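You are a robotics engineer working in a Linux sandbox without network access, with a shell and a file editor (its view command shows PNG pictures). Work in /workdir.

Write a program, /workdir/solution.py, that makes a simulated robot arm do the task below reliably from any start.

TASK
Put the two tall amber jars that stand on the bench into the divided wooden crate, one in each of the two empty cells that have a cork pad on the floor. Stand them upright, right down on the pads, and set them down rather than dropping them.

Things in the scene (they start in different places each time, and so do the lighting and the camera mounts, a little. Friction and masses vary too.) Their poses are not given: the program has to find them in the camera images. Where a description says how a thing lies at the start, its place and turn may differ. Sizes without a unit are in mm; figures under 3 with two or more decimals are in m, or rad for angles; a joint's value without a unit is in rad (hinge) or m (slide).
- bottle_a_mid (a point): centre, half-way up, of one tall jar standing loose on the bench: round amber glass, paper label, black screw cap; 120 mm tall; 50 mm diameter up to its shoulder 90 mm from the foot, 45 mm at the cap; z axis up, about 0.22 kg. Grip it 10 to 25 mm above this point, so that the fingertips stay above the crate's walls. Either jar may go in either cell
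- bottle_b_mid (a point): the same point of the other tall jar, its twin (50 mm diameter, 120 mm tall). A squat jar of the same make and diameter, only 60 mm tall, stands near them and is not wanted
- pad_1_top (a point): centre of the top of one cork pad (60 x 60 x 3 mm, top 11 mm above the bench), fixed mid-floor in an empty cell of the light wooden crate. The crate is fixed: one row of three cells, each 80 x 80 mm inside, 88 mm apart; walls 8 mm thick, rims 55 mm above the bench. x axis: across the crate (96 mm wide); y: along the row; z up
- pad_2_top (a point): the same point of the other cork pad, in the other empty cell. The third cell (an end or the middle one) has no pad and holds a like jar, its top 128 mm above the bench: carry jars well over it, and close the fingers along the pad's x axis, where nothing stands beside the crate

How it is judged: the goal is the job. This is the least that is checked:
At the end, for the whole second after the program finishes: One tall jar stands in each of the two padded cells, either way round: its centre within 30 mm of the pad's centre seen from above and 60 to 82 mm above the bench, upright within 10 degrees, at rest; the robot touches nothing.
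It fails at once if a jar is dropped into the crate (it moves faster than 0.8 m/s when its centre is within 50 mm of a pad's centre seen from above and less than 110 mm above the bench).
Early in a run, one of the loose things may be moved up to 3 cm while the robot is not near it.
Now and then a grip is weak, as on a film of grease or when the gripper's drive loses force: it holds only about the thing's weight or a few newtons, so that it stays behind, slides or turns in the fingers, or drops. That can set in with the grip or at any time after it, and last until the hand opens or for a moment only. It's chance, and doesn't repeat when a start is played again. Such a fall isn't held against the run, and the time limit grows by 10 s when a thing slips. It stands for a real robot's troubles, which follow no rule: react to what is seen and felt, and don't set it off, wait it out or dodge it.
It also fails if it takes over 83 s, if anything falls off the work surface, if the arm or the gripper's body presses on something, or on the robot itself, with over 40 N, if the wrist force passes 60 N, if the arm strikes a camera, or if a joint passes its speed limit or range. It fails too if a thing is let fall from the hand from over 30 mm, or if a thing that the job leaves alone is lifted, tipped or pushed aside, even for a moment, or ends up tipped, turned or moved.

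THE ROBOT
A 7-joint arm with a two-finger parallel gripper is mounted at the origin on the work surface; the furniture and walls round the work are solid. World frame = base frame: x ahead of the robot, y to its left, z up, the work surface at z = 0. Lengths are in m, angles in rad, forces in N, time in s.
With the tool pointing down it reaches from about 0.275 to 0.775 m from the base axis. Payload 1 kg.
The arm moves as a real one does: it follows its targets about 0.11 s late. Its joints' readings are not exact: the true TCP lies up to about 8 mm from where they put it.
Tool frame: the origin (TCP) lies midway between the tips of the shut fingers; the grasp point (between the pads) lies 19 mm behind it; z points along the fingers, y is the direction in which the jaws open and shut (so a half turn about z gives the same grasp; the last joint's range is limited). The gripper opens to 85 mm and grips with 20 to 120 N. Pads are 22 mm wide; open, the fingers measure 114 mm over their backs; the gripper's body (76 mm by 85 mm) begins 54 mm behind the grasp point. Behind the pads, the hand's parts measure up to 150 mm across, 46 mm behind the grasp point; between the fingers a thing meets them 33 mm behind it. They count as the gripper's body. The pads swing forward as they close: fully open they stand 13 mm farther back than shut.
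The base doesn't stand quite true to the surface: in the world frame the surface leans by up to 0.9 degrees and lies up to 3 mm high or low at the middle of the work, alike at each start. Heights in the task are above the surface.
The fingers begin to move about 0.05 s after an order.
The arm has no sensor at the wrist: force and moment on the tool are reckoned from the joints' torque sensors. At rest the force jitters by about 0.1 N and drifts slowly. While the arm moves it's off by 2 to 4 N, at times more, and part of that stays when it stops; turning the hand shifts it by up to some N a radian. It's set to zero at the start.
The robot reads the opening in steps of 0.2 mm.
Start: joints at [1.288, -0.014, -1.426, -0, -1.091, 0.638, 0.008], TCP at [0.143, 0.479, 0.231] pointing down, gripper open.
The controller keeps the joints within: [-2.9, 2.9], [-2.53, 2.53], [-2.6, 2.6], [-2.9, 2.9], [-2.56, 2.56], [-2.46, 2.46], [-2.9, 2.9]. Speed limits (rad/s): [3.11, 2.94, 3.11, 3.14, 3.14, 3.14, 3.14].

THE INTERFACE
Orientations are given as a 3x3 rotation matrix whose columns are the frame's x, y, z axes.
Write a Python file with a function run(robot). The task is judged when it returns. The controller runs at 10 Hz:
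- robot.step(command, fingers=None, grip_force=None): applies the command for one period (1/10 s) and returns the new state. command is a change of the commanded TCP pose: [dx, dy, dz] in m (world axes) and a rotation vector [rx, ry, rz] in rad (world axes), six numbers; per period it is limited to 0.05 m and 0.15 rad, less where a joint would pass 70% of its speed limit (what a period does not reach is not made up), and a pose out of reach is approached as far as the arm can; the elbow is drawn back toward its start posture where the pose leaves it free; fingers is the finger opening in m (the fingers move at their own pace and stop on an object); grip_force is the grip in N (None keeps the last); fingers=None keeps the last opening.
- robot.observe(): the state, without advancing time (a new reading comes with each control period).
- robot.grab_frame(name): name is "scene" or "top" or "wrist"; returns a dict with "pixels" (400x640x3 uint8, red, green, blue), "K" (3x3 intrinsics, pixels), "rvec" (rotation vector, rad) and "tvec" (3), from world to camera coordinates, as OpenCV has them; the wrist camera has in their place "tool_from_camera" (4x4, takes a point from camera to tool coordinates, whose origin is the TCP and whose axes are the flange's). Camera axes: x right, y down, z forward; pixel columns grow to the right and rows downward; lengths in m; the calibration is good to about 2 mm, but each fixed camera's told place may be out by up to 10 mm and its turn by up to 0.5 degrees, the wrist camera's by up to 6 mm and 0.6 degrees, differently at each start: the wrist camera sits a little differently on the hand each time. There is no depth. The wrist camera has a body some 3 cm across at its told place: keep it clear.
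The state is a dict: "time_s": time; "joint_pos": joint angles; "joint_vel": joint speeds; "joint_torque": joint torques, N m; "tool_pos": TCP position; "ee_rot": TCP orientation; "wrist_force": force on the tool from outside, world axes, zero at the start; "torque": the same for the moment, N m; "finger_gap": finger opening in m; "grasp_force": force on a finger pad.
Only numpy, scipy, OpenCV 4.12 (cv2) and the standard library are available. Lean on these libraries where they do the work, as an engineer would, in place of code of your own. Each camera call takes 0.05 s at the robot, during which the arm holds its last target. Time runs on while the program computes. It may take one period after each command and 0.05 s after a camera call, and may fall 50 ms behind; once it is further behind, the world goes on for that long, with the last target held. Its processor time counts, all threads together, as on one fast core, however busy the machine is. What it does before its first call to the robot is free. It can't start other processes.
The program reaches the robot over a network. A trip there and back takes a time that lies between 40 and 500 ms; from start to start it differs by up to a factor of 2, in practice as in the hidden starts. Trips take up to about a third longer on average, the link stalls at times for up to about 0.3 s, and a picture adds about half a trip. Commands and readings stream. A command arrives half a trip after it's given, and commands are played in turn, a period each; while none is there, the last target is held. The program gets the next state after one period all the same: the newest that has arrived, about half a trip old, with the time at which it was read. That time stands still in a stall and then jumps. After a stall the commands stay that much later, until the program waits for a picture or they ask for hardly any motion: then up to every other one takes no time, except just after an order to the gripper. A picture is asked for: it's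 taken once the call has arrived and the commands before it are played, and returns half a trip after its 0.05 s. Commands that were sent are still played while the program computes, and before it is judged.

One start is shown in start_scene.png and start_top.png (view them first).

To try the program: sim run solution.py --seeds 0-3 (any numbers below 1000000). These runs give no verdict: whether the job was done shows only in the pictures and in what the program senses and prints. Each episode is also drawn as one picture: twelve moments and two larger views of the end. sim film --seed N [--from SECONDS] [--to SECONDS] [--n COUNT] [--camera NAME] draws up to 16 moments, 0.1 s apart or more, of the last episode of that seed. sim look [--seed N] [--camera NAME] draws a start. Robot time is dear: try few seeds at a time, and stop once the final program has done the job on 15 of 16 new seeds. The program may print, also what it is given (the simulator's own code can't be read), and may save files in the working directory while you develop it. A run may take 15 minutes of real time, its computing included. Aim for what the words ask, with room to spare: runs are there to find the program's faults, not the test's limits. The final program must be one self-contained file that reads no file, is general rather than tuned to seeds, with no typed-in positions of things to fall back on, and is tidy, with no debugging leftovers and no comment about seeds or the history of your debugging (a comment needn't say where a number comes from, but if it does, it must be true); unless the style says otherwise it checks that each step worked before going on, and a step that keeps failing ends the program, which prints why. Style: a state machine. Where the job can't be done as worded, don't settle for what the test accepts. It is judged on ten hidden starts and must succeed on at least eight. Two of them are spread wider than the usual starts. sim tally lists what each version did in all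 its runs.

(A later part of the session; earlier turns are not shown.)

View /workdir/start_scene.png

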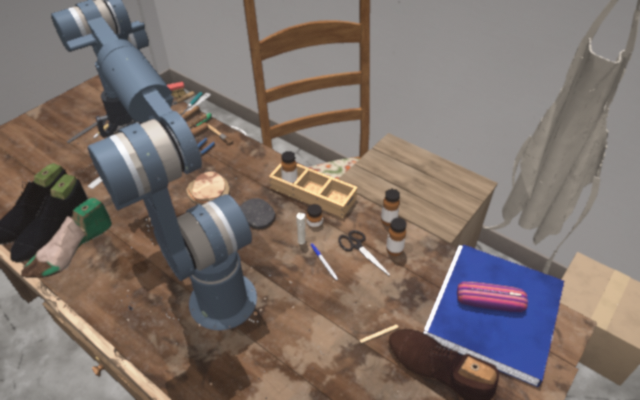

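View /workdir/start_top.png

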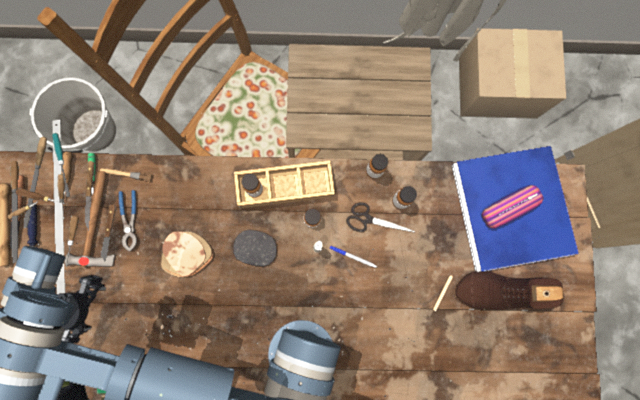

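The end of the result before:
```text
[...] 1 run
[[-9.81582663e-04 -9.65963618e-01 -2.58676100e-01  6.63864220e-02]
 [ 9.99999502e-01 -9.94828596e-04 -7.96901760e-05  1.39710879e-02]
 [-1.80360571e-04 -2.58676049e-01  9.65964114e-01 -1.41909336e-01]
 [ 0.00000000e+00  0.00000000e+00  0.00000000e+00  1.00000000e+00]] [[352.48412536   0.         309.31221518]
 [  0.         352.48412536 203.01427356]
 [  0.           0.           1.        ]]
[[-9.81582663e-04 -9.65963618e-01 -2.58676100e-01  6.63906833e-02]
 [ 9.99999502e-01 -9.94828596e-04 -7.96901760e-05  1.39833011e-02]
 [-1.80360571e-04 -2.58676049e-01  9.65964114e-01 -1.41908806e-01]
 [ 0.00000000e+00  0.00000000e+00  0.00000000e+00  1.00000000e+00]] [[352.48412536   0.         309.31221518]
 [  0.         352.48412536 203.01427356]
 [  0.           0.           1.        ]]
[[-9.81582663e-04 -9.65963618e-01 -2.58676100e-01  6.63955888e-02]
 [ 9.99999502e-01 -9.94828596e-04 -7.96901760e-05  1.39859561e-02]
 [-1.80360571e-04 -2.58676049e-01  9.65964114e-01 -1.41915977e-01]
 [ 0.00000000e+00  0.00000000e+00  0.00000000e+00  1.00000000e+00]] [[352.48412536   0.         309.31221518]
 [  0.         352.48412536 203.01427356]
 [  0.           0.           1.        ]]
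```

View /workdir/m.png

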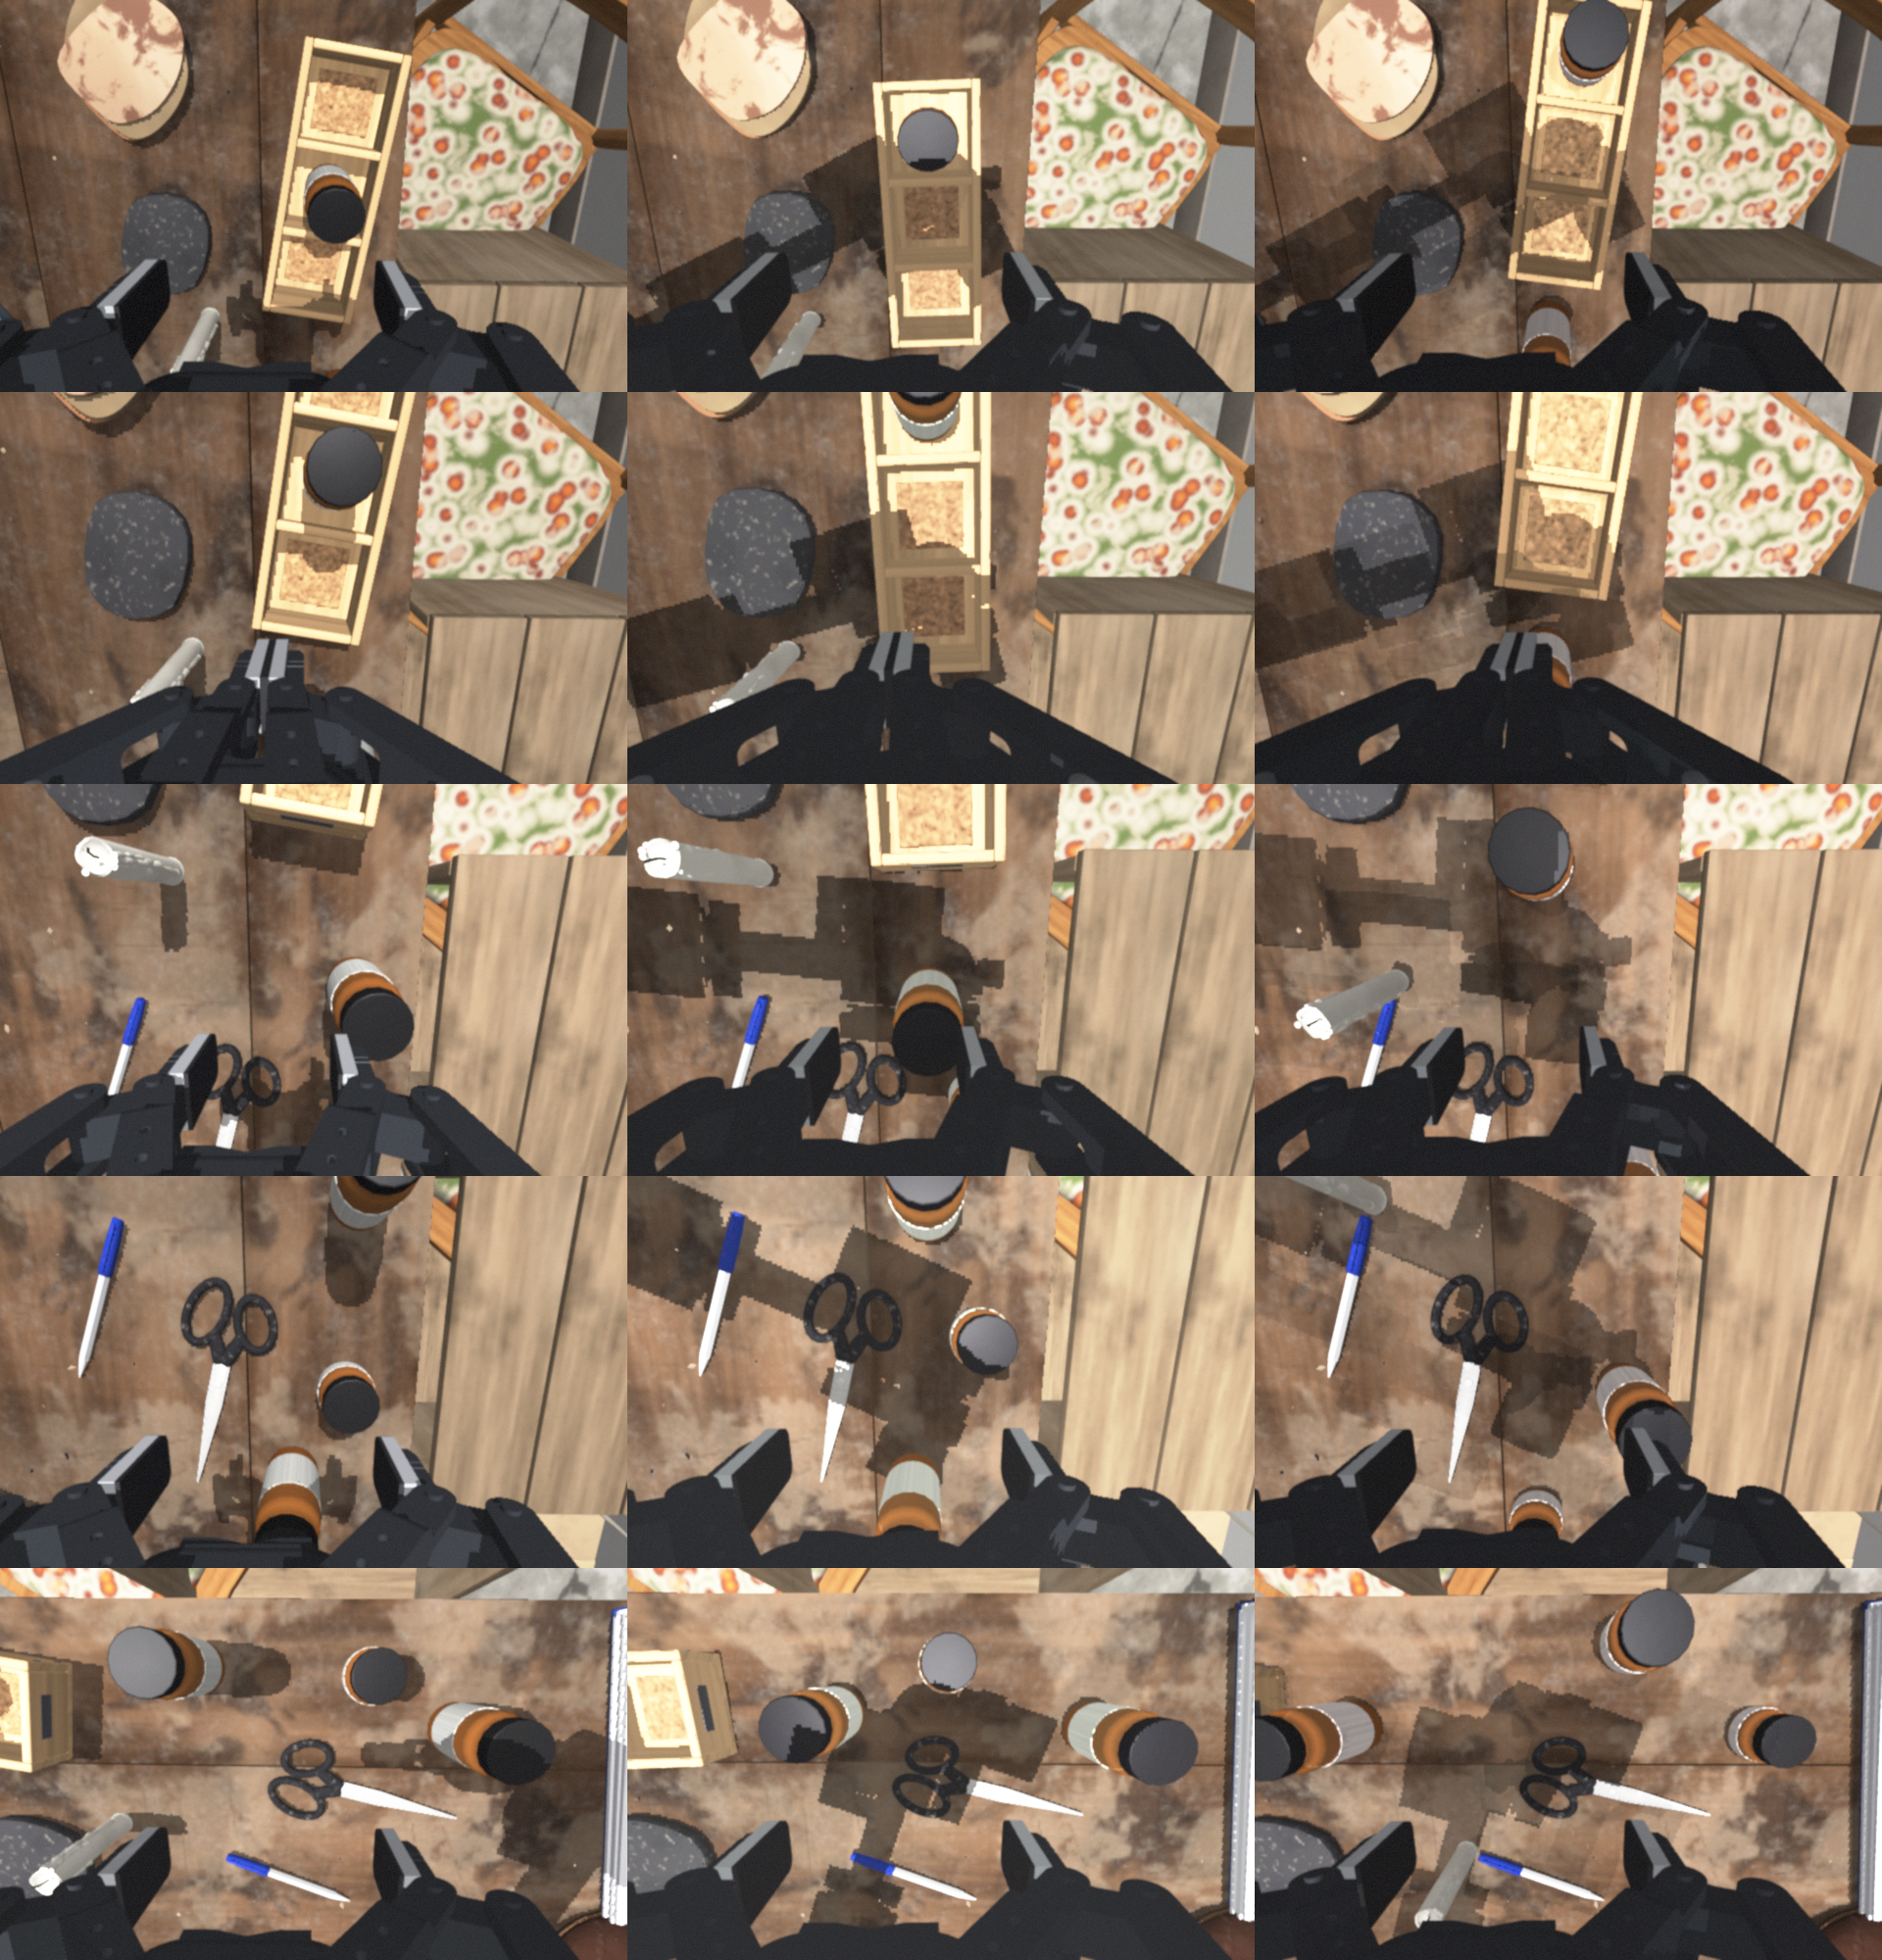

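```bash
cd /workdir; cat > t1.py <<'E'
import cv2,numpy as np,pickle
rows=[]
for i in range(3):
    l,s=pickle.load(open(f'data/p1_{i}.pkl','rb'))
    W=[(f,st) for n,f,st in s if n=='wrist']
    f,st=W[3]; T=np.linalg.inv(f['tool_from_camera']);print([w[1]['finger_gap'] for w in W])
    im=(255*(f['pixels'][240:370,70:470,::-1]/255.)**.6).astype(np.uint8); im=cv2.resize(im,None,fx=4,fy=4,interpolation=cv2.INTER_CUBIC)
    for sy in(-1,1):
      for x in(-.011,.011):
        for z in(-.013,-.013-.0375):
            p=f['K']@(T@[x,sy*.0426,z,1])[:3];p=p[:2]/p[2]
            cv2.circle(im,(int((p[0]-70+.5)*4),int((p[1]-240+.5)*4)),3,(0,0,255),-1)
    rows.append(im)
cv2.imwrite('m.png',np.vstack(rows))
for c,s in l[:32]: print(round(s['time_s'],3),c[:3].round(4),s['tool_pos'].round(4),s['wrist_force'].round(1),round(s['finger_gap'],4))
E
python3 t1.py
```

View /workdir/m.png

View /workdir/pics/film_4_7.png

```text
[0.085306, 0.0, 0.049946000000000004, 0.08508500000000001, 0.08508500000000001]
[0.085306, 0.0, 0.049946000000000004, 0.08508500000000001, 0.08508500000000001]
[0.085306, 0.0, 0.049946000000000004, 0.08508500000000001, 0.08508500000000001]
0.367 [ 0.0033 -0.0029 -0.    ] [0.1432 0.4787 0.2307] [-0.1  0.   0.1] 0.0853
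0.467 [ 0.0094 -0.0082 -0.    ] [0.1439 0.4785 0.231 ] [-1.6  0.7  0.1] 0.0853
0.567 [ 0.0146 -0.0128 -0.    ] [0.1496 0.4757 0.2333] [-1.1  1.  -0.1] 0.0853
0.667 [ 0.019  -0.0165 -0.    ] [0.1612 0.4661 0.2339] [-2.7  0.9 -0. ] 0.0853
0.767 [ 0.0225 -0.0196 -0.0001] [0.1774 0.4517 0.2336] [-0.4  1.5  1.2] 0.0853
0.867 [ 0.0251 -0.0219 -0.0001] [0.1978 0.434  0.2335] [-2.   0.9 -0.9] 0.0853
0.967 [ 0.0268 -0.0234 -0.0001] [0.2213 0.4137 0.2336] [-1.   1.2 -0.2] 0.0853
1.067 [ 0.0277 -0.0241 -0.0001] [0.2472 0.3912 0.2337] [-1.8  0.7  0.5] 0.0853
1.167 [ 0.0277 -0.0241 -0.0001] [0.2744 0.3675 0.2337] [-1.9 -0.1 -0.2] 0.0853
1.267 [ 0.0268 -0.0234 -0.0001] [0.3023 0.3432 0.2337] [-1.9  0.9  0.4] 0.0853
1.367 [ 0.0251 -0.0219 -0.0001] [0.3287 0.318  0.2336] [-2.   0.7  0.9] 0.0853
1.467 [ 0.0225 -0.0196 -0.0001] [0.354  0.2941 0.233 ] [-1.5  1.2  0.2] 0.0853
1.567 [ 0.019  -0.0165 -0.    ] [0.3783 0.273  0.2332] [-0.   0.9 -0.3] 0.0853
1.667 [ 0.0146 -0.0128 -0.    ] [0.3997 0.2544 0.2332] [-0.9  1.2  0.7] 0.0853
1.767 [ 0.0094 -0.0082 -0.    ] [0.4172 0.239  0.2331] [-0.2  2.  -0.3] 0.0853
1.867 [ 0.0033 -0.0029 -0.    ] [0.4302 0.2276 0.233 ] [-1.5  1.5 -0.9] 0.0853
1.967 [0. 0. 0.] [0.4376 0.2212 0.2328] [-0.3 -0.2  0.6] 0.0853
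2.067 [0. 0. 0.] [0.4399 0.2196 0.2322] [-1.6  1.7  0.6] 0.0853
2.167 [0. 0. 0.] [0.4399 0.2197 0.2315] [-1.7  2.3 -0.4] 0.0853
2.267 [0. 0. 0.] [0.4399 0.2197 0.2311] [-2.   1.4  0. ] 0.0853
2.517 [ 0.     -0.0104 -0.0042] [0.4402 0.22   0.2308] [-1.5  1.6  0.3] 0.0853
2.617 [ 0.     -0.0248 -0.0099] [0.4408 0.2179 0.2301] [-1.2  3.3  0.7] 0.0754
2.717 [ 0.     -0.0296 -0.0118] [0.4435 0.2043 0.2239] [0.6 4.  0.8] 0.0614
2.817 [ 0.     -0.0248 -0.0099] [0.4426 0.1773 0.2125] [0.6 1.9 0.9] 0.0464
2.917 [ 0.     -0.0104 -0.0042] [0.4416 0.1485 0.2009] [ 0.1  0.8 -0. ] 0.0309
3.017 [0. 0. 0.] [0.4407 0.1277 0.1926] [-0.8  0.8  1.2] 0.0148
3.117 [0. 0. 0.] [0.4406 0.1202 0.1898] [ 0.   0.9 -0.3] 0.0007
3.217 [0. 0. 0.] [0.441  0.1202 0.1902] [ 0.2  1.5 -0.2] 0.0
3.317 [0. 0. 0.] [0.4409 0.1202 0.1905] [ 0.3  1.8 -0. ] 0.0
3.567 [ 0.     -0.0094 -0.0011] [0.4409 0.1204 0.1914] [-0.8  0.9 -0.1] 0.0
3.667 [ 0.     -0.0243 -0.0029] [0.4404 0.1185 0.1907] [-1.6  2.3  0. ] 0.0108
3.767 [ 0.     -0.0332 -0.0039] [0.4403 0.1048 0.1888] [ 0.4  2.3 -0.2] 0.0259
```

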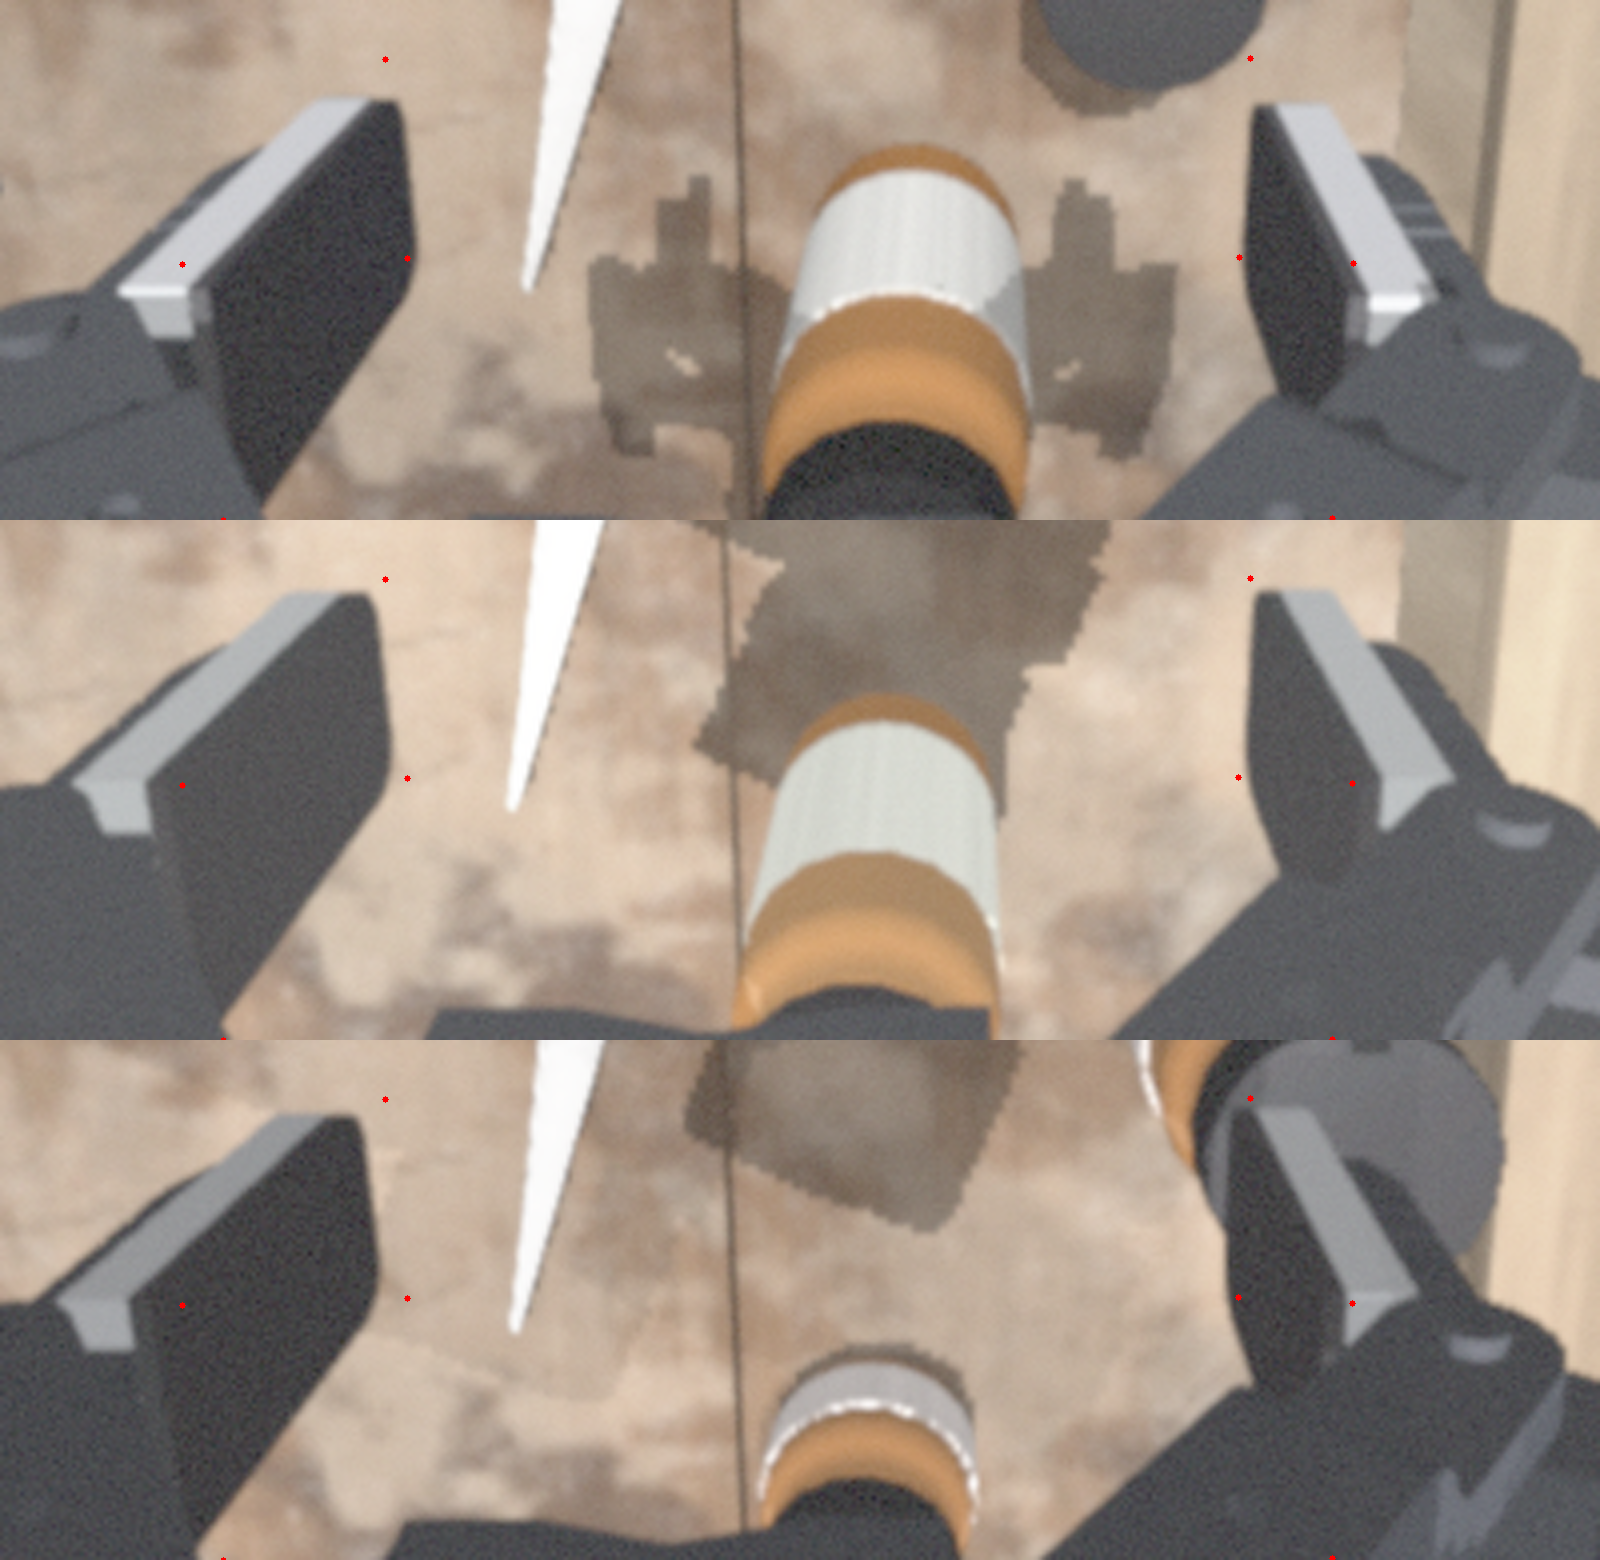

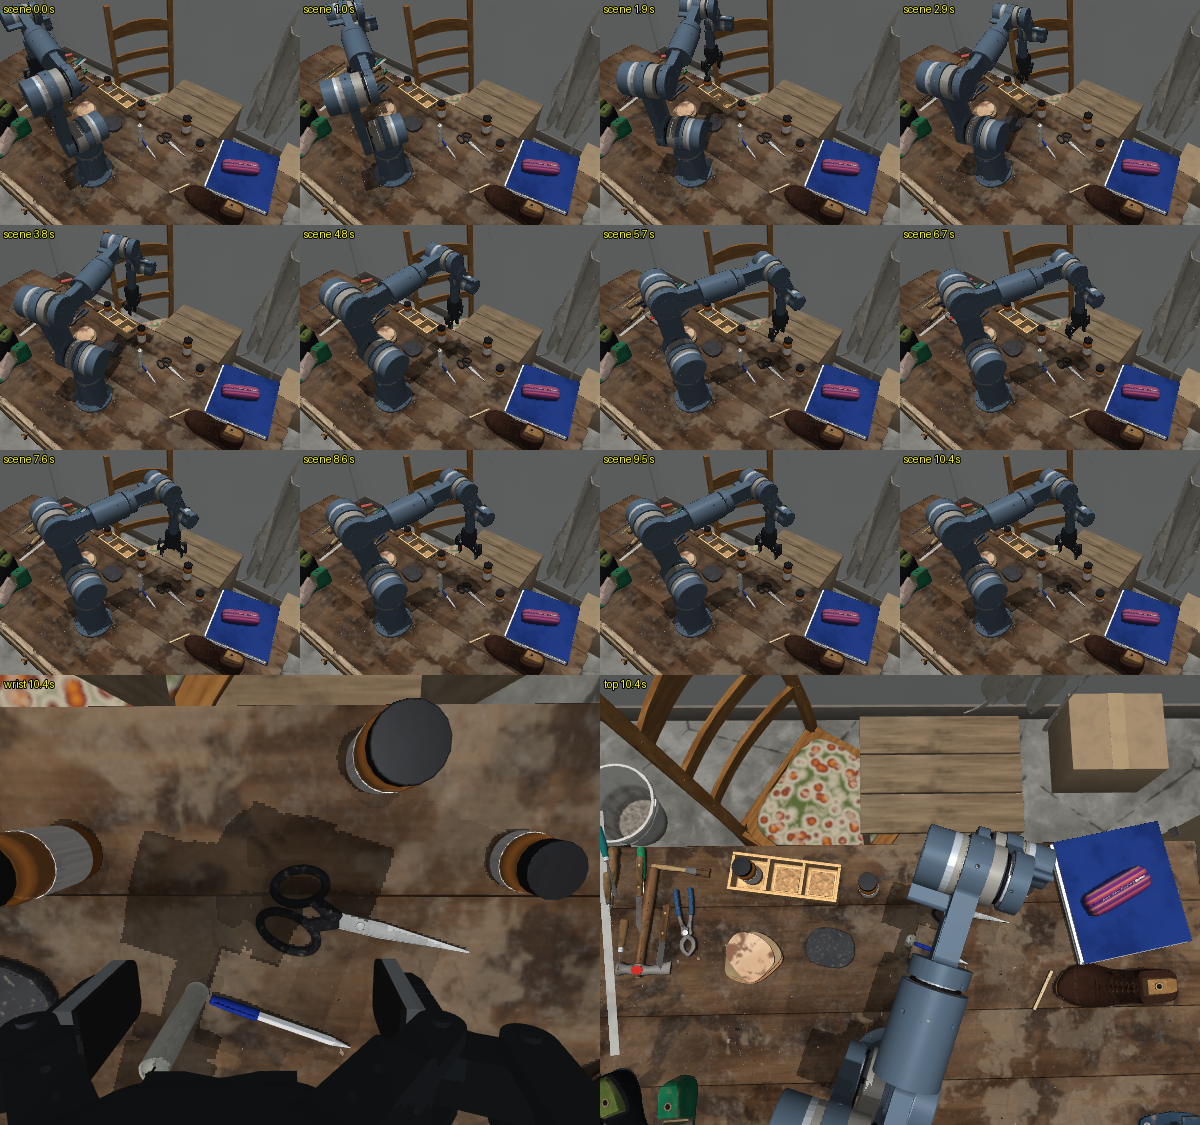

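```bash
cd /workdir; cat > vis.py <<'E'
from dataclasses import dataclass

import cv2
import numpy as np
from scipy.ndimage import gaussian_filter1d, map_coordinates
from scipy.optimize import least_squares
from scipy.spatial.transform import Rotation

cv2.setNumThreads(1)

JAR_R, JAR_H, SQUAT_H = 0.025, 0.120, 0.060
CAP_R, CAP_H = 0.0225, 0.016
CELL, PITCH, WALL, RIM_Z, PAD_Z = 0.080, 0.088, 0.008, 0.055, 0.011
UP = np.array([0.0, 0.0, 1.0])


def about_z(angle):
    return Rotation.from_rotvec([0, 0, angle]).as_matrix()


class View:
    """A picture with its camera's pose (rot, pos: camera to world, or to tool)."""

    def __init__(self, pixels, K, rot, pos):
        self.K, self.rot, self.pos = K, rot, pos
        self.rgb = cv2.GaussianBlur(pixels.astype(np.float32), (0, 0), 0.7)
        red, green, blue = cv2.split(self.rgb)
        self.grey = (red + green + blue) / 3
        self.light = np.log(self.grey + 10)
        self.warmth = (red - blue) / (red + blue + 20)

    def project(self, points):
        p = (points - self.pos) @ self.rot @ self.K.T
        return p[..., :2] / p[..., 2:]

    def on_level(self, pixel, z):
        ray = self.rot @ np.linalg.solve(self.K, [pixel[0], pixel[1], 1.0])
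        return self.pos + ray * (z - self.pos[2]) / ray[2]

    def plan(self, image, z, corner, size, step):
        """The image drawn on the level z; column = x, row = y, from corner."""
        grid = np.array([[step, 0, corner[0]], [0, step, corner[1]], [0, 0, z]])
        grid[:, 2] -= self.pos
        return cv2.warpPerspective(image, self.K @ self.rot.T @ grid, size,
                                   flags=cv2.INTER_LINEAR | cv2.WARP_INVERSE_MAP,
                                   borderMode=cv2.BORDER_REPLICATE)


def sample(image, pixels):
    return map_coordinates(image, [pixels[..., 1], pixels[..., 0]], order=1, mode="nearest")


def fit_edges(view, image, outline, start, reaches, least_step, prior=None):
    """Fit a model to the places where the image rises.

    outline(params) gives points on the model's edges and the directions in
    which the image should rise there. Returns the parameters and the share of
    the points in the picture that found their edge.
    """
    start = np.array(start, float)
    params = start.copy()
    for reach in reaches:
        points, directions = outline(params)
        pixels = view.project(points)
        rise = view.project(points + 1e-4 * directions[0]) - pixels
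        along = view.project(points + 1e-4 * directions[1]) - pixels
        normal = along[:, ::-1] * [1, -1]
        normal *= (np.sign((normal * rise).sum(1)) / np.linalg.norm(normal, axis=1))[:, None]
        offsets = np.arange(-reach - 2, reach + 2.01, 0.25)
        profile = sample(image, pixels[:, None] + offsets[None, :, None] * normal[:, None])
        slope = 4 * gaussian_filter1d(profile, 2.5, axis=1, order=1, mode="nearest")[:, 8:-8]
        offsets = offsets[8:-8]
        best = (slope * (1 - 0.4 * (offsets / reach) ** 2)).argmax(1)
        seen = ((pixels > 3) & (pixels < np.array(image.shape[::-1]) - 4)).all(1)
        found = seen & (slope[np.arange(len(best)), best] > least_step)
        if found.sum() < 12:
            return params, 0.0
        edge = pixels + offsets[best, None] * normal

        def misses(p):
            return ((view.project(outline(p)[0]) - edge) * normal).sum(1)[found]

        def residuals(p):
            return misses(p) if prior is None else np.r_[misses(p), (p - start) / prior]

        params = least_squares(residuals, params, loss="cauchy", f_scale=max(0.7, reach / 5),
                               x_scale=1e-3, max_nfev=12).x
    return params, (np.abs(misses(params)) < 1.3).sum() / max(seen.sum(), 0.6 * len(seen))


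def segments(lines, spacing):
    """Sample (from, to, rising direction) lines into an outline for fit_edges."""
    points, rises, tangents = [], [], []
    for a, b, rise in lines:
        a, b = np.array(a, float), np.array(b, float)
        n = max(2, int(np.linalg.norm(b - a) / spacing))
        points.append(np.linspace(a, b, n))
        rises.append(np.tile(rise, (n, 1)))
        tangents.append(np.tile((b - a) / np.linalg.norm(b - a), (n, 1)))
    return np.vstack(points), np.array([np.vstack(rises), np.vstack(tangents)])


# caps
def cap_likeness(view):
    neutral = np.clip((0.13 - view.warmth) / 0.08, 0, 1) * np.clip((view.warmth + 0.25) / 0.08, 0, 1)
    return neutral * np.clip((190 - view.grey) / 30, 0, 1)


def disc_response(image, radius):
    r = np.hypot(*np.mgrid[-int(1.5 * radius):int(1.5 * radius) + 1, -int(1.5 * radius):int(1.5 * radius) + 1])
    inside, ring = r < 0.9 * radius, (r > 1.15 * radius) & (r < 1.5 * radius)
    return cv2.filter2D(image, -1, inside / inside.sum() - ring / ring.sum())


def spot_caps(view, z, corner, extent, least=0.55, step=0.0025):
    size = tuple(int(e / step) for e in extent)
    score = disc_response(view.plan(cap_likeness(view), z, corner, size, step), CAP_R / step)
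    spots = []
    while True:
        _, peak, _, at = cv2.minMaxLoc(score)
        if peak < least:
            return spots
        spots.append((np.r_[np.add(corner, np.multiply(at, step)), z], peak))
        cv2.circle(score, at, int(1.7 * CAP_R / step), 0, -1)


def fit_cap(view, guess):
    angles = np.linspace(0, 2 * np.pi, 72, endpoint=False)
    out = np.c_[np.cos(angles), np.sin(angles), 0 * angles]
    directions = np.array([out, np.cross(UP, out)])
    side_in_view = out @ (view.pos - guess) > CAP_R
    ring = CAP_R * out - np.outer(side_in_view * CAP_H, UP)
    return fit_edges(view, view.warmth, lambda p: (p + ring, directions), guess, (10, 5, 3), 0.012)


# crate
def crate_outline():
    lines = []
    hx, hy, hc = CELL / 2 + WALL, PITCH + CELL / 2 + WALL, CELL / 2
    for s in (-1, 1):
        lines.append(([s * hx, -hy + WALL, 0], [s * hx, hy - WALL, 0], [-s, 0, 0]))
        lines.append(([-hc, s * hy, 0], [hc, s * hy, 0], [0, -s, 0]))
        for y in (-PITCH, 0, PITCH):
            lines.append(([s * hc, y - hc + WALL, 0], [s * hc, y + hc - WALL, 0], [s, 0, 0]))
            lines.append(([-hc + WALL, y + s * hc, 0], [hc - WALL, y + s * hc, 0], [0, s, 0]))
    return segments(lines, 0.005)


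def crate_template(yaw, step):
    half = int(0.16 / step)
    y, x = np.mgrid[-half:half + 1, -half:half + 1] * step
    across = np.abs(x * np.cos(yaw) + y * np.sin(yaw))
    along = np.abs(y * np.cos(yaw) - x * np.sin(yaw))
    outside = np.maximum(across - CELL / 2 - WALL, along - PITCH - CELL / 2 - WALL)
    in_cell = np.maximum(across, np.minimum(along, np.abs(along - PITCH))) - CELL / 2
    rim = (outside < 0) & (in_cell > 0)
    beside = ((outside > 0) & (outside < WALL)) | ((in_cell < 0) & (in_cell > -WALL / 2))
    return (rim / rim.sum() - beside / beside.sum()).astype(np.float32)


def spot_crate(view, corner, extent, yaws, step=0.003):
    size = tuple(int(e / step) for e in extent)
    plan = view.plan(view.light, RIM_Z, corner, size, step)
    best = (-np.inf, None)
    for yaw in yaws:
        _, peak, _, at = cv2.minMaxLoc(cv2.filter2D(plan, -1, crate_template(yaw, step)))
        if peak > best[0]:
            best = (peak, np.r_[np.add(corner, np.multiply(at, step)), RIM_Z, yaw])
    return best[1], best[0]


def fit_crate(view, guess):
    points, directions = crate_outline()

    def outline(p):
        turn = about_z(p[3]).T
        return points @ turn + p[:3], directions @ turn

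    return fit_edges(view, view.light, outline, guess, (6, 4, 2.5), 0.02)


# fingers
def pad_outline(gap):
    lines = []
    tip, half = -0.013, 0.011
    for s in (-1, 1):
        y = s * gap / 2
        lines.append(([-half + 0.003, y, tip], [half - 0.003, y, tip], [0, 0, 1]))
        lines.append(([-half, y, tip - 0.004], [-half, y, tip - 0.022], [-1, 0, 0]))
        lines.append(([half, y + s * 0.0005, tip], [half, y + s * 0.002, tip], [0, 0, 1]))
        lines.append(([half, y + s * 0.002, tip - 0.003], [half, y + s * 0.002, tip - 0.03], [0, s, 0]))
    return segments(lines, 0.001)


def fit_mount(view, gap):
    """How far the pads seem to lie from their true place, in the tool frame."""
    points, directions = pad_outline(gap)
    fits = [fit_edges(view, view.light, lambda p: (points + p, directions), start, (14, 7, 3), 0.04)
            for start in ([0, 0, 0], [.004, 0, 0], [-.004, 0, 0], [0, .004, 0], [0, -.004, 0])]
    return max(fits, key=lambda f: f[1])
E
cat > t2.py <<'E'
from vis import *
import pickle,time
np.set_printoptions(precision=4,suppress=True)
def mk(f,s,off=0):
    if 'rvec' in f:
        R=cv2.Rodrigues(f['rvec'])[0];return View(f['pixels'],f['K'],R.T,-R.T@f['tvec'])
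    T=f['tool_from_camera'];return View(f['pixels'],f['K'],s['ee_rot']@T[:3,:3],s['tool_pos']+s['ee_rot']@(T[:3,3]-off))
if __name__=='__main__':
  for i in range(3):
    l,S=pickle.load(open(f'data/p1_{i}.pkl','rb'))
    top=mk(*S[0][1:]); t=time.process_time()
    for c in spot_caps(top,.12,(.25,-.6),(.4,1.2),.4):print('  cap',c)
    cr,sc=spot_crate(top,(.15,-.6),(.6,1.2),np.radians(np.arange(-90,90,3)));print('crate',cr,sc,fit_crate(top,cr),time.process_time()-t)
    W=[(f,s) for n,f,s in S if n=='wrist']
    offs=[]
    for k in(0,3,4):
        f,s=W[k];T=f['tool_from_camera'];t=time.process_time()
        o=fit_mount(View(f['pixels'],f['K'],T[:3,:3],T[:3,3]),s['finger_gap']);print('mount',o,time.process_time()-t);offs.append(o[0])
    off=np.median(offs,0)
    for k,(f,s) in enumerate(W):
        v=mk(f,s,off);t=time.process_time()
        if k<2:
            c,sc=spot_crate(v,cr[:2]-.18,(.36,.36),cr[3]+np.radians([-3,0,3]),.002);print(k,'crate',c,sc,fit_crate(v,c))
        for z in(.12,.06):
          for c,sc in spot_caps(v,z,v.pos[:2]-.25,(.5,.5),.45):
            p,q=fit_cap(v,c)
            if q>.4:print(k,z,c,round(sc,2),p,round(q,2))
        print(time.process_time()-t)
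E
python3 t2.py
```

```text
  cap (array([0.4825, 0.215 , 0.12  ]), 0.9568675756454468)
  cap (array([ 0.45, -0.3 ,  0.12]), 0.956037700176239)
  cap (array([ 0.495, -0.08 ,  0.12 ]), 0.9219431281089783)
  cap (array([ 0.485, -0.205,  0.12 ]), 0.8719761371612549)
  cap (array([0.555 , 0.3775, 0.12  ]), 0.5708029270172119)
  cap (array([0.25  , 0.5125, 0.12  ]), 0.5200435519218445)
  cap (array([ 0.555 , -0.3825,  0.12  ]), 0.4870206415653229)
  cap (array([0.605 , 0.5325, 0.12  ]), 0.4641857445240021)
  cap (array([ 0.5675, -0.5125,  0.12  ]), 0.44553446769714355)
  cap (array([0.5575, 0.5575, 0.12  ]), 0.4333851635456085)
  cap (array([ 0.56, -0.44,  0.12]), 0.4330024719238281)
  cap (array([0.6475, 0.3775, 0.12  ]), 0.4230458438396454)
  cap (array([0.6475, 0.3225, 0.12  ]), 0.41981279850006104)
  cap (array([ 0.375 , -0.1575,  0.12  ]), 0.41212356090545654)
  cap (array([0.2825, 0.1675, 0.12  ]), 0.4070587158203125)
  cap (array([0.3025, 0.0975, 0.12  ]), 0.4058836102485657)
  cap (array([0.6075, 0.465 , 0.12  ]), 0.4019899070262909)
crate [ 0.483   0.213   0.055  -0.1571] 0.3909076154232025 (array([ 0.4794,  0.212 ,  0.069 , -0.1611]), np.float64(0.9100719424460432)) 0.7114231519999998
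mount (array([-0.0041,  0.0003,  0.0008]), np.float64(0.6639344262295082)) 0.11041419100000027
mount (array([-0.0042,  0.0003,  0.001 ]), np.float64(0.6885245901639344)) 0.06152128400000034
mount (array([-0.0041,  0.0003,  0.0011]), np.float64(0.6885245901639344)) 0.06472459100000005
0 crate [ 0.479   0.209   0.055  -0.1571] 0.5039511322975159 (array([ 0.4795,  0.2078,  0.0498, -0.17  ]), np.float64(0.9532374100719424))
0 0.12 [0.4787 0.2077 0.12  ] 0.98 [0.4809 0.2036 0.1055] 1.0
0 0.12 [0.3587 0.2052 0.12  ] 0.48 [0.3746 0.2186 0.1914] 0.5
0 0.06 [0.4862 0.1902 0.06  ] 0.86 [0.4809 0.2036 0.1055] 1.0
0.13117317699999997
1 crate [ 0.479   0.209   0.055  -0.1571] 0.40046048164367676 (array([ 0.4793,  0.2072,  0.0493, -0.1695]), np.float64(0.955))
1 0.12 [0.4796 0.208  0.12  ] 0.99 [0.4793 0.2092 0.1149] 1.0
1 0.12 [0.3396 0.138  0.12  ] 0.51 [0.372  0.1555 0.1716] 0.54
1 0.12 [0.3621 0.173  0.12  ] 0.49 [0.3738 0.1709 0.1691] 0.46
1 0.06 [0.4846 0.2155 0.06  ] 0.78 [0.4794 0.2094 0.1141] 1.0
1 0.06 [0.7021 0.143  0.06  ] 0.65 [0.6952 0.1433 0.0796] 0.49
0.183891998
2 0.12 [ 0.4983 -0.0564  0.12  ] 0.85 [ 0.5012 -0.0643  0.1057] 0.85
2 0.12 [0.3483 0.0736 0.12  ] 0.55 [0.3679 0.0729 0.1591] 0.46
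2 0.06 [ 0.5083 -0.0714  0.06  ] 0.61 [ 0.5012 -0.0643  0.1056] 0.85
2 0.06 [0.3058 0.0886 0.06  ] 0.48 [0.3501 0.0775 0.1294] 0.46
0.09402500100000033
3 0.12 [ 0.4786 -0.1967  0.12  ] 0.68 [ 0.4831 -0.2038  0.0954] 0.54
3 0.12 [ 0.4936 -0.0592  0.12  ] 0.66 [ 0.4996 -0.0577  0.113 ] 0.42
3 0.12 [ 0.4411 -0.2967  0.12  ] 0.52 [ 0.4403 -0.3171  0.108 ] 0.79
3 0.06 [ 0.4911 -0.2217  0.06  ] 0.97 [ 0.4925 -0.2278  0.0448] 1.0
3 0.06 [ 0.5086 -0.0467  0.06  ] 0.75 [ 0.4999 -0.0573  0.1114] 0.42
3 0.06 [ 0.4386 -0.3392  0.06  ] 0.59 [ 0.4404 -0.3167  0.1086] 0.79
0.1380827710000001
4 0.12 [ 0.4983 -0.0632  0.12  ] 1.0 [ 0.4985 -0.0566  0.1066] 1.0
4 0.12 [ 0.4408 -0.3032  0.12  ] 0.99 [ 0.4384 -0.3144  0.1098] 1.0
4 0.12 [ 0.4908 -0.2082  0.12  ] 0.7 [ 0.4901 -0.2147  0.0858] 0.75
4 0.06 [ 0.4908 -0.2232  0.06  ] 0.99 [ 0.4899 -0.2268  0.0467] 1.0
4 0.06 [ 0.5008 -0.0357  0.06  ] 0.72 [ 0.4985 -0.0565  0.1064] 1.0
4 0.06 [ 0.4333 -0.3307  0.06  ] 0.63 [ 0.4383 -0.3147  0.1091] 1.0
0.14617292799999992
  cap (array([ 0.44, -0.32,  0.12]), 0.9765983819961548)
  cap (array([0.4475, 0.2575, 0.12  ]), 0.9623305797576904)
  cap (array([ 0.4725, -0.0775,  0.12  ]), 0.9341320395469666)
  cap (array([ 0.485 , -0.1725,  0.12  ]), 0.9279196262359619)
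  cap (array([0.6475, 0.5975, 0.12  ]), 0.6898509860038757)
  cap (array([0.545 , 0.3625, 0.12  ]), 0.5774820446968079)
  cap (array([0.6475, 0.3125, 0.12  ]), 0.5646323561668396)
  cap (array([0.2925, 0.445 , 0.12  ]), 0.5066537857055664)
  cap (array([ 0.5675, -0.525 ,  0.12  ]), 0.49729061126708984)
  cap (array([0.25, 0.5 , 0.12]), 0.4787919223308563)
  cap (array([0.54 , 0.555, 0.12 ]), 0.47356632351875305)
  cap (array([ 0.5525, -0.3925,  0.12  ]), 0.45834067463874817)
  cap (array([0.6475, 0.3675, 0.12  ]), 0.447187215089798)
  cap (array([ 0.5575, -0.4525,  0.12  ]), 0.4416751265525818)
  cap (array([ 0.37, -0.17,  0.12]), 0.43698444962501526)
  cap (array([0.35  , 0.4525, 0.12  ]), 0.42656198143959045)
crate [0.45   0.168  0.055  0.0524] 0.38217616081237793 (array([0.4495, 0.1677, 0.0623, 0.0483]), np.float64(0.8453237410071942)) 0.719461151
mount (array([ 0.0008, -0.0001, -0.0029]), np.float64(0.680327868852459)) 0.05101129699999962
mount (array([ 0.0007, -0.0001, -0.0031]), np.float64(0.7540983606557377)) 0.05563910099999969
mount (array([ 0.0007, -0.0001, -0.003 ]), np.float64(0.7786885245901639)) 0.05566333999999973
0 crate [0.456  0.174  0.055  0.0524] 0.38318517804145813 (array([0.4554, 0.1725, 0.0501, 0.0363]), np.float64(0.935251798561151))
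0 0.12 [0.4516 0.263  0.12  ] 0.99 [0.4521 0.2609 0.1076] 1.0
0 0.12 [0.3566 0.203  0.12  ] 0.48 [0.3744 0.2157 0.1905] 0.5
0 0.06 [0.4516 0.2555 0.06  ] 0.93 [0.452  0.2609 0.1076] 1.0
0.16201064100000018
1 crate [0.454 0.174 0.055 0.   ] 0.33644676208496094 (array([0.4548, 0.1719, 0.0496, 0.0367]), np.float64(0.8552036199095022))
1 0.12 [0.3375 0.1357 0.12  ] 0.51 [0.371  0.1524 0.1701] 0.57
1 0.12 [0.3625 0.1707 0.12  ] 0.49 [0.3754 0.1679 0.174 ] 0.47
0.16023114799999938
2 0.12 [ 0.4512 -0.0712  0.12  ] 0.72 [ 0.4517 -0.0779  0.106 ] 0.86
2 0.12 [0.3487 0.0713 0.12  ] 0.59 [0.3587 0.0718 0.1441] 0.46
2 0.06 [ 0.4487 -0.0887  0.06  ] 0.56 [ 0.4517 -0.0781  0.1054] 0.86
2 0.06 [0.3037 0.0863 0.06  ] 0.5 [0.3479 0.075  0.127 ] 0.42
0.10861162499999999
3 0.12 [ 0.4516 -0.074   0.12  ] 0.75 [ 0.4508 -0.071   0.1099] 0.65
3 0.12 [ 0.4816 -0.1665  0.12  ] 0.67 [ 0.4883 -0.1715  0.0827] 0.74
3 0.06 [ 0.4941 -0.1765  0.06  ] 0.98 [ 0.4976 -0.1802  0.0469] 1.0
3 0.06 [ 0.4491 -0.064   0.06  ] 0.67 [ 0.4508 -0.071   0.11  ] 0.65
3 0.06 [ 0.5291 -0.2715  0.06  ] 0.62 [ 0.536  -0.2852  0.0573] 0.4
0.10521980700000011
4 0.12 [ 0.4384 -0.3113  0.12  ] 1.0 [ 0.4341 -0.3238  0.1083] 1.0
4 0.12 [ 0.4534 -0.0763  0.12  ] 0.98 [ 0.4496 -0.0687  0.1054] 1.0
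4 0.12 [ 0.4934 -0.1738  0.12  ] 0.67 [ 0.4943 -0.1762  0.0671] 0.76
4 0.06 [ 0.4959 -0.1788  0.06  ] 0.98 [ 0.4965 -0.1785  0.0478] 0.97
4 0.06 [ 0.4434 -0.0538  0.06  ] 0.74 [ 0.4496 -0.0688  0.1055] 1.0
4 0.06 [ 0.4284 -0.3413  0.06  ] 0.63 [ 0.4339 -0.3242  0.1075] 1.0
0.14811466200000023
  cap (array([ 0.495 , -0.2275,  0.12  ]), 0.969572901725769)
  cap (array([0.4775, 0.3375, 0.12  ]), 0.9647535681724548)
  cap (array([ 0.4275, -0.3325,  0.12  ]), 0.9186961650848389)
  cap (array([0.4425, 0.0425, 0.12  ]), 0.910693883895874)
  cap (array([0.295 , 0.4525, 0.12  ]), 0.6166726350784302)
  cap (array([0.6475, 0.3275, 0.12  ]), 0.5551702380180359)
  cap (array([0.545, 0.375, 0.12 ]), 0.5358092784881592)
  cap (array([0.615 , 0.3475, 0.12  ]), 0.522363007068634)
  cap (array([0.25  , 0.5075, 0.12  ]), 0.4881698787212372)
  cap (array([0.54, 0.57, 0.12]), 0.4590161442756653)
  cap (array([ 0.5475, -0.3425,  0.12  ]), 0.43524137139320374)
  cap (array([ 0.3725, -0.1575,  0.12  ]), 0.40978848934173584)
  cap (array([0.35, 0.46, 0.12]), 0.4082237780094147)
crate [ 0.465   0.249   0.055  -0.1571] 0.4202476441860199 (array([ 0.4648,  0.2483,  0.0586, -0.129 ]), np.float64(0.8776978417266187)) 0.7099578979999999
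mount (array([ 0.0001, -0.002 , -0.0019]), np.float64(0.7459016393442623)) 0.04981785599999977
mount (array([-0.    , -0.0021, -0.0015]), np.float64(0.7295081967213115)) 0.04796630299999993
mount (array([-0.    , -0.0021, -0.0017]), np.float64(0.7704918032786885)) 0.04982898200000019
0 crate [ 0.469   0.247   0.055  -0.1571] 0.358761727809906 (array([ 0.4703,  0.2439,  0.0481, -0.1361]), np.float64(0.9090909090909091))
0 0.12 [0.4811 0.3311 0.12  ] 0.87 [0.4832 0.3356 0.1069] 1.0
0 0.12 [0.3586 0.2036 0.12  ] 0.48 [0.3767 0.2159 0.1925] 0.57
0 0.06 [0.4886 0.3436 0.06  ] 0.84 [0.4831 0.3356 0.107 ] 1.0
0 0.06 [0.4461 0.0686 0.06  ] 0.78 [0.4458 0.0708 0.0816] 0.65
0.1605344999999998
1 crate [ 0.467   0.245   0.055  -0.1047] 0.36252665519714355 (array([ 0.4688,  0.2442,  0.0487, -0.1343]), np.float64(0.8513189448441247))
1 0.12 [0.3419 0.1339 0.12  ] 0.52 [0.3722 0.1516 0.1695] 0.53
1 0.12 [0.3644 0.1689 0.12  ] 0.49 [0.3755 0.1674 0.1703] 0.46
1 0.12 [0.6494 0.1514 0.12  ] 0.47 [0.6671 0.15   0.1003] 0.46
1 0.06 [0.7044 0.1439 0.06  ] 0.54 [0.6984 0.1411 0.0742] 0.44
1 0.06 [0.4394 0.0614 0.06  ] 0.47 [0.4443 0.0532 0.0662] 0.42
0.15352887900000045
2 0.12 [0.4406 0.037  0.12  ] 1.0 [0.4394 0.0379 0.1075] 1.0
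2 0.12 [0.3506 0.072  0.12  ] 0.58 [0.3676 0.0695 0.1572] 0.42
2 0.06 [0.4356 0.0445 0.06  ] 0.81 [0.4393 0.038  0.1071] 1.0
2 0.06 [ 0.4881 -0.113   0.06  ] 0.54 [ 0.5006 -0.162  -0.0262] 0.46
2 0.06 [0.3056 0.0845 0.06  ] 0.49 [0.3404 0.0769 0.1134] 0.44
0.13485026499999986
3 0.12 [ 0.5135 -0.2232  0.12  ] 0.79 [ 0.5172 -0.2303  0.1097] 0.75
3 0.06 [ 0.526  -0.2407  0.06  ] 0.6 [ 0.5173 -0.2305  0.1091] 0.75
3 0.06 [ 0.4335 -0.3457  0.06  ] 0.45 [ 0.4321 -0.3694  0.0468] 0.63
0.08639155100000018
4 0.12 [ 0.5142 -0.2255  0.12  ] 0.96 [ 0.5156 -0.2286  0.1072] 1.0
4 0.12 [ 0.4442 -0.313   0.12  ] 0.76 [ 0.4498 -0.2985  0.1345] 0.4
4 0.12 [0.4417 0.0245 0.12  ] 0.64 [0.4354 0.0485 0.1015] 0.93
4 0.06 [ 0.4342 -0.353   0.06  ] 0.99 [ 0.4302 -0.3665  0.0449] 1.0
4 0.06 [ 0.5217 -0.2405  0.06  ] 0.78 [ 0.5156 -0.2286  0.1073] 1.0
4 0.06 [0.4442 0.0045 0.06  ] 0.74 [0.4377 0.0391 0.0147] 0.43
4 0.06 [0.4292 0.067  0.06  ] 0.59 [0.4353 0.0487 0.1012] 0.93
0.18762961299999947
```

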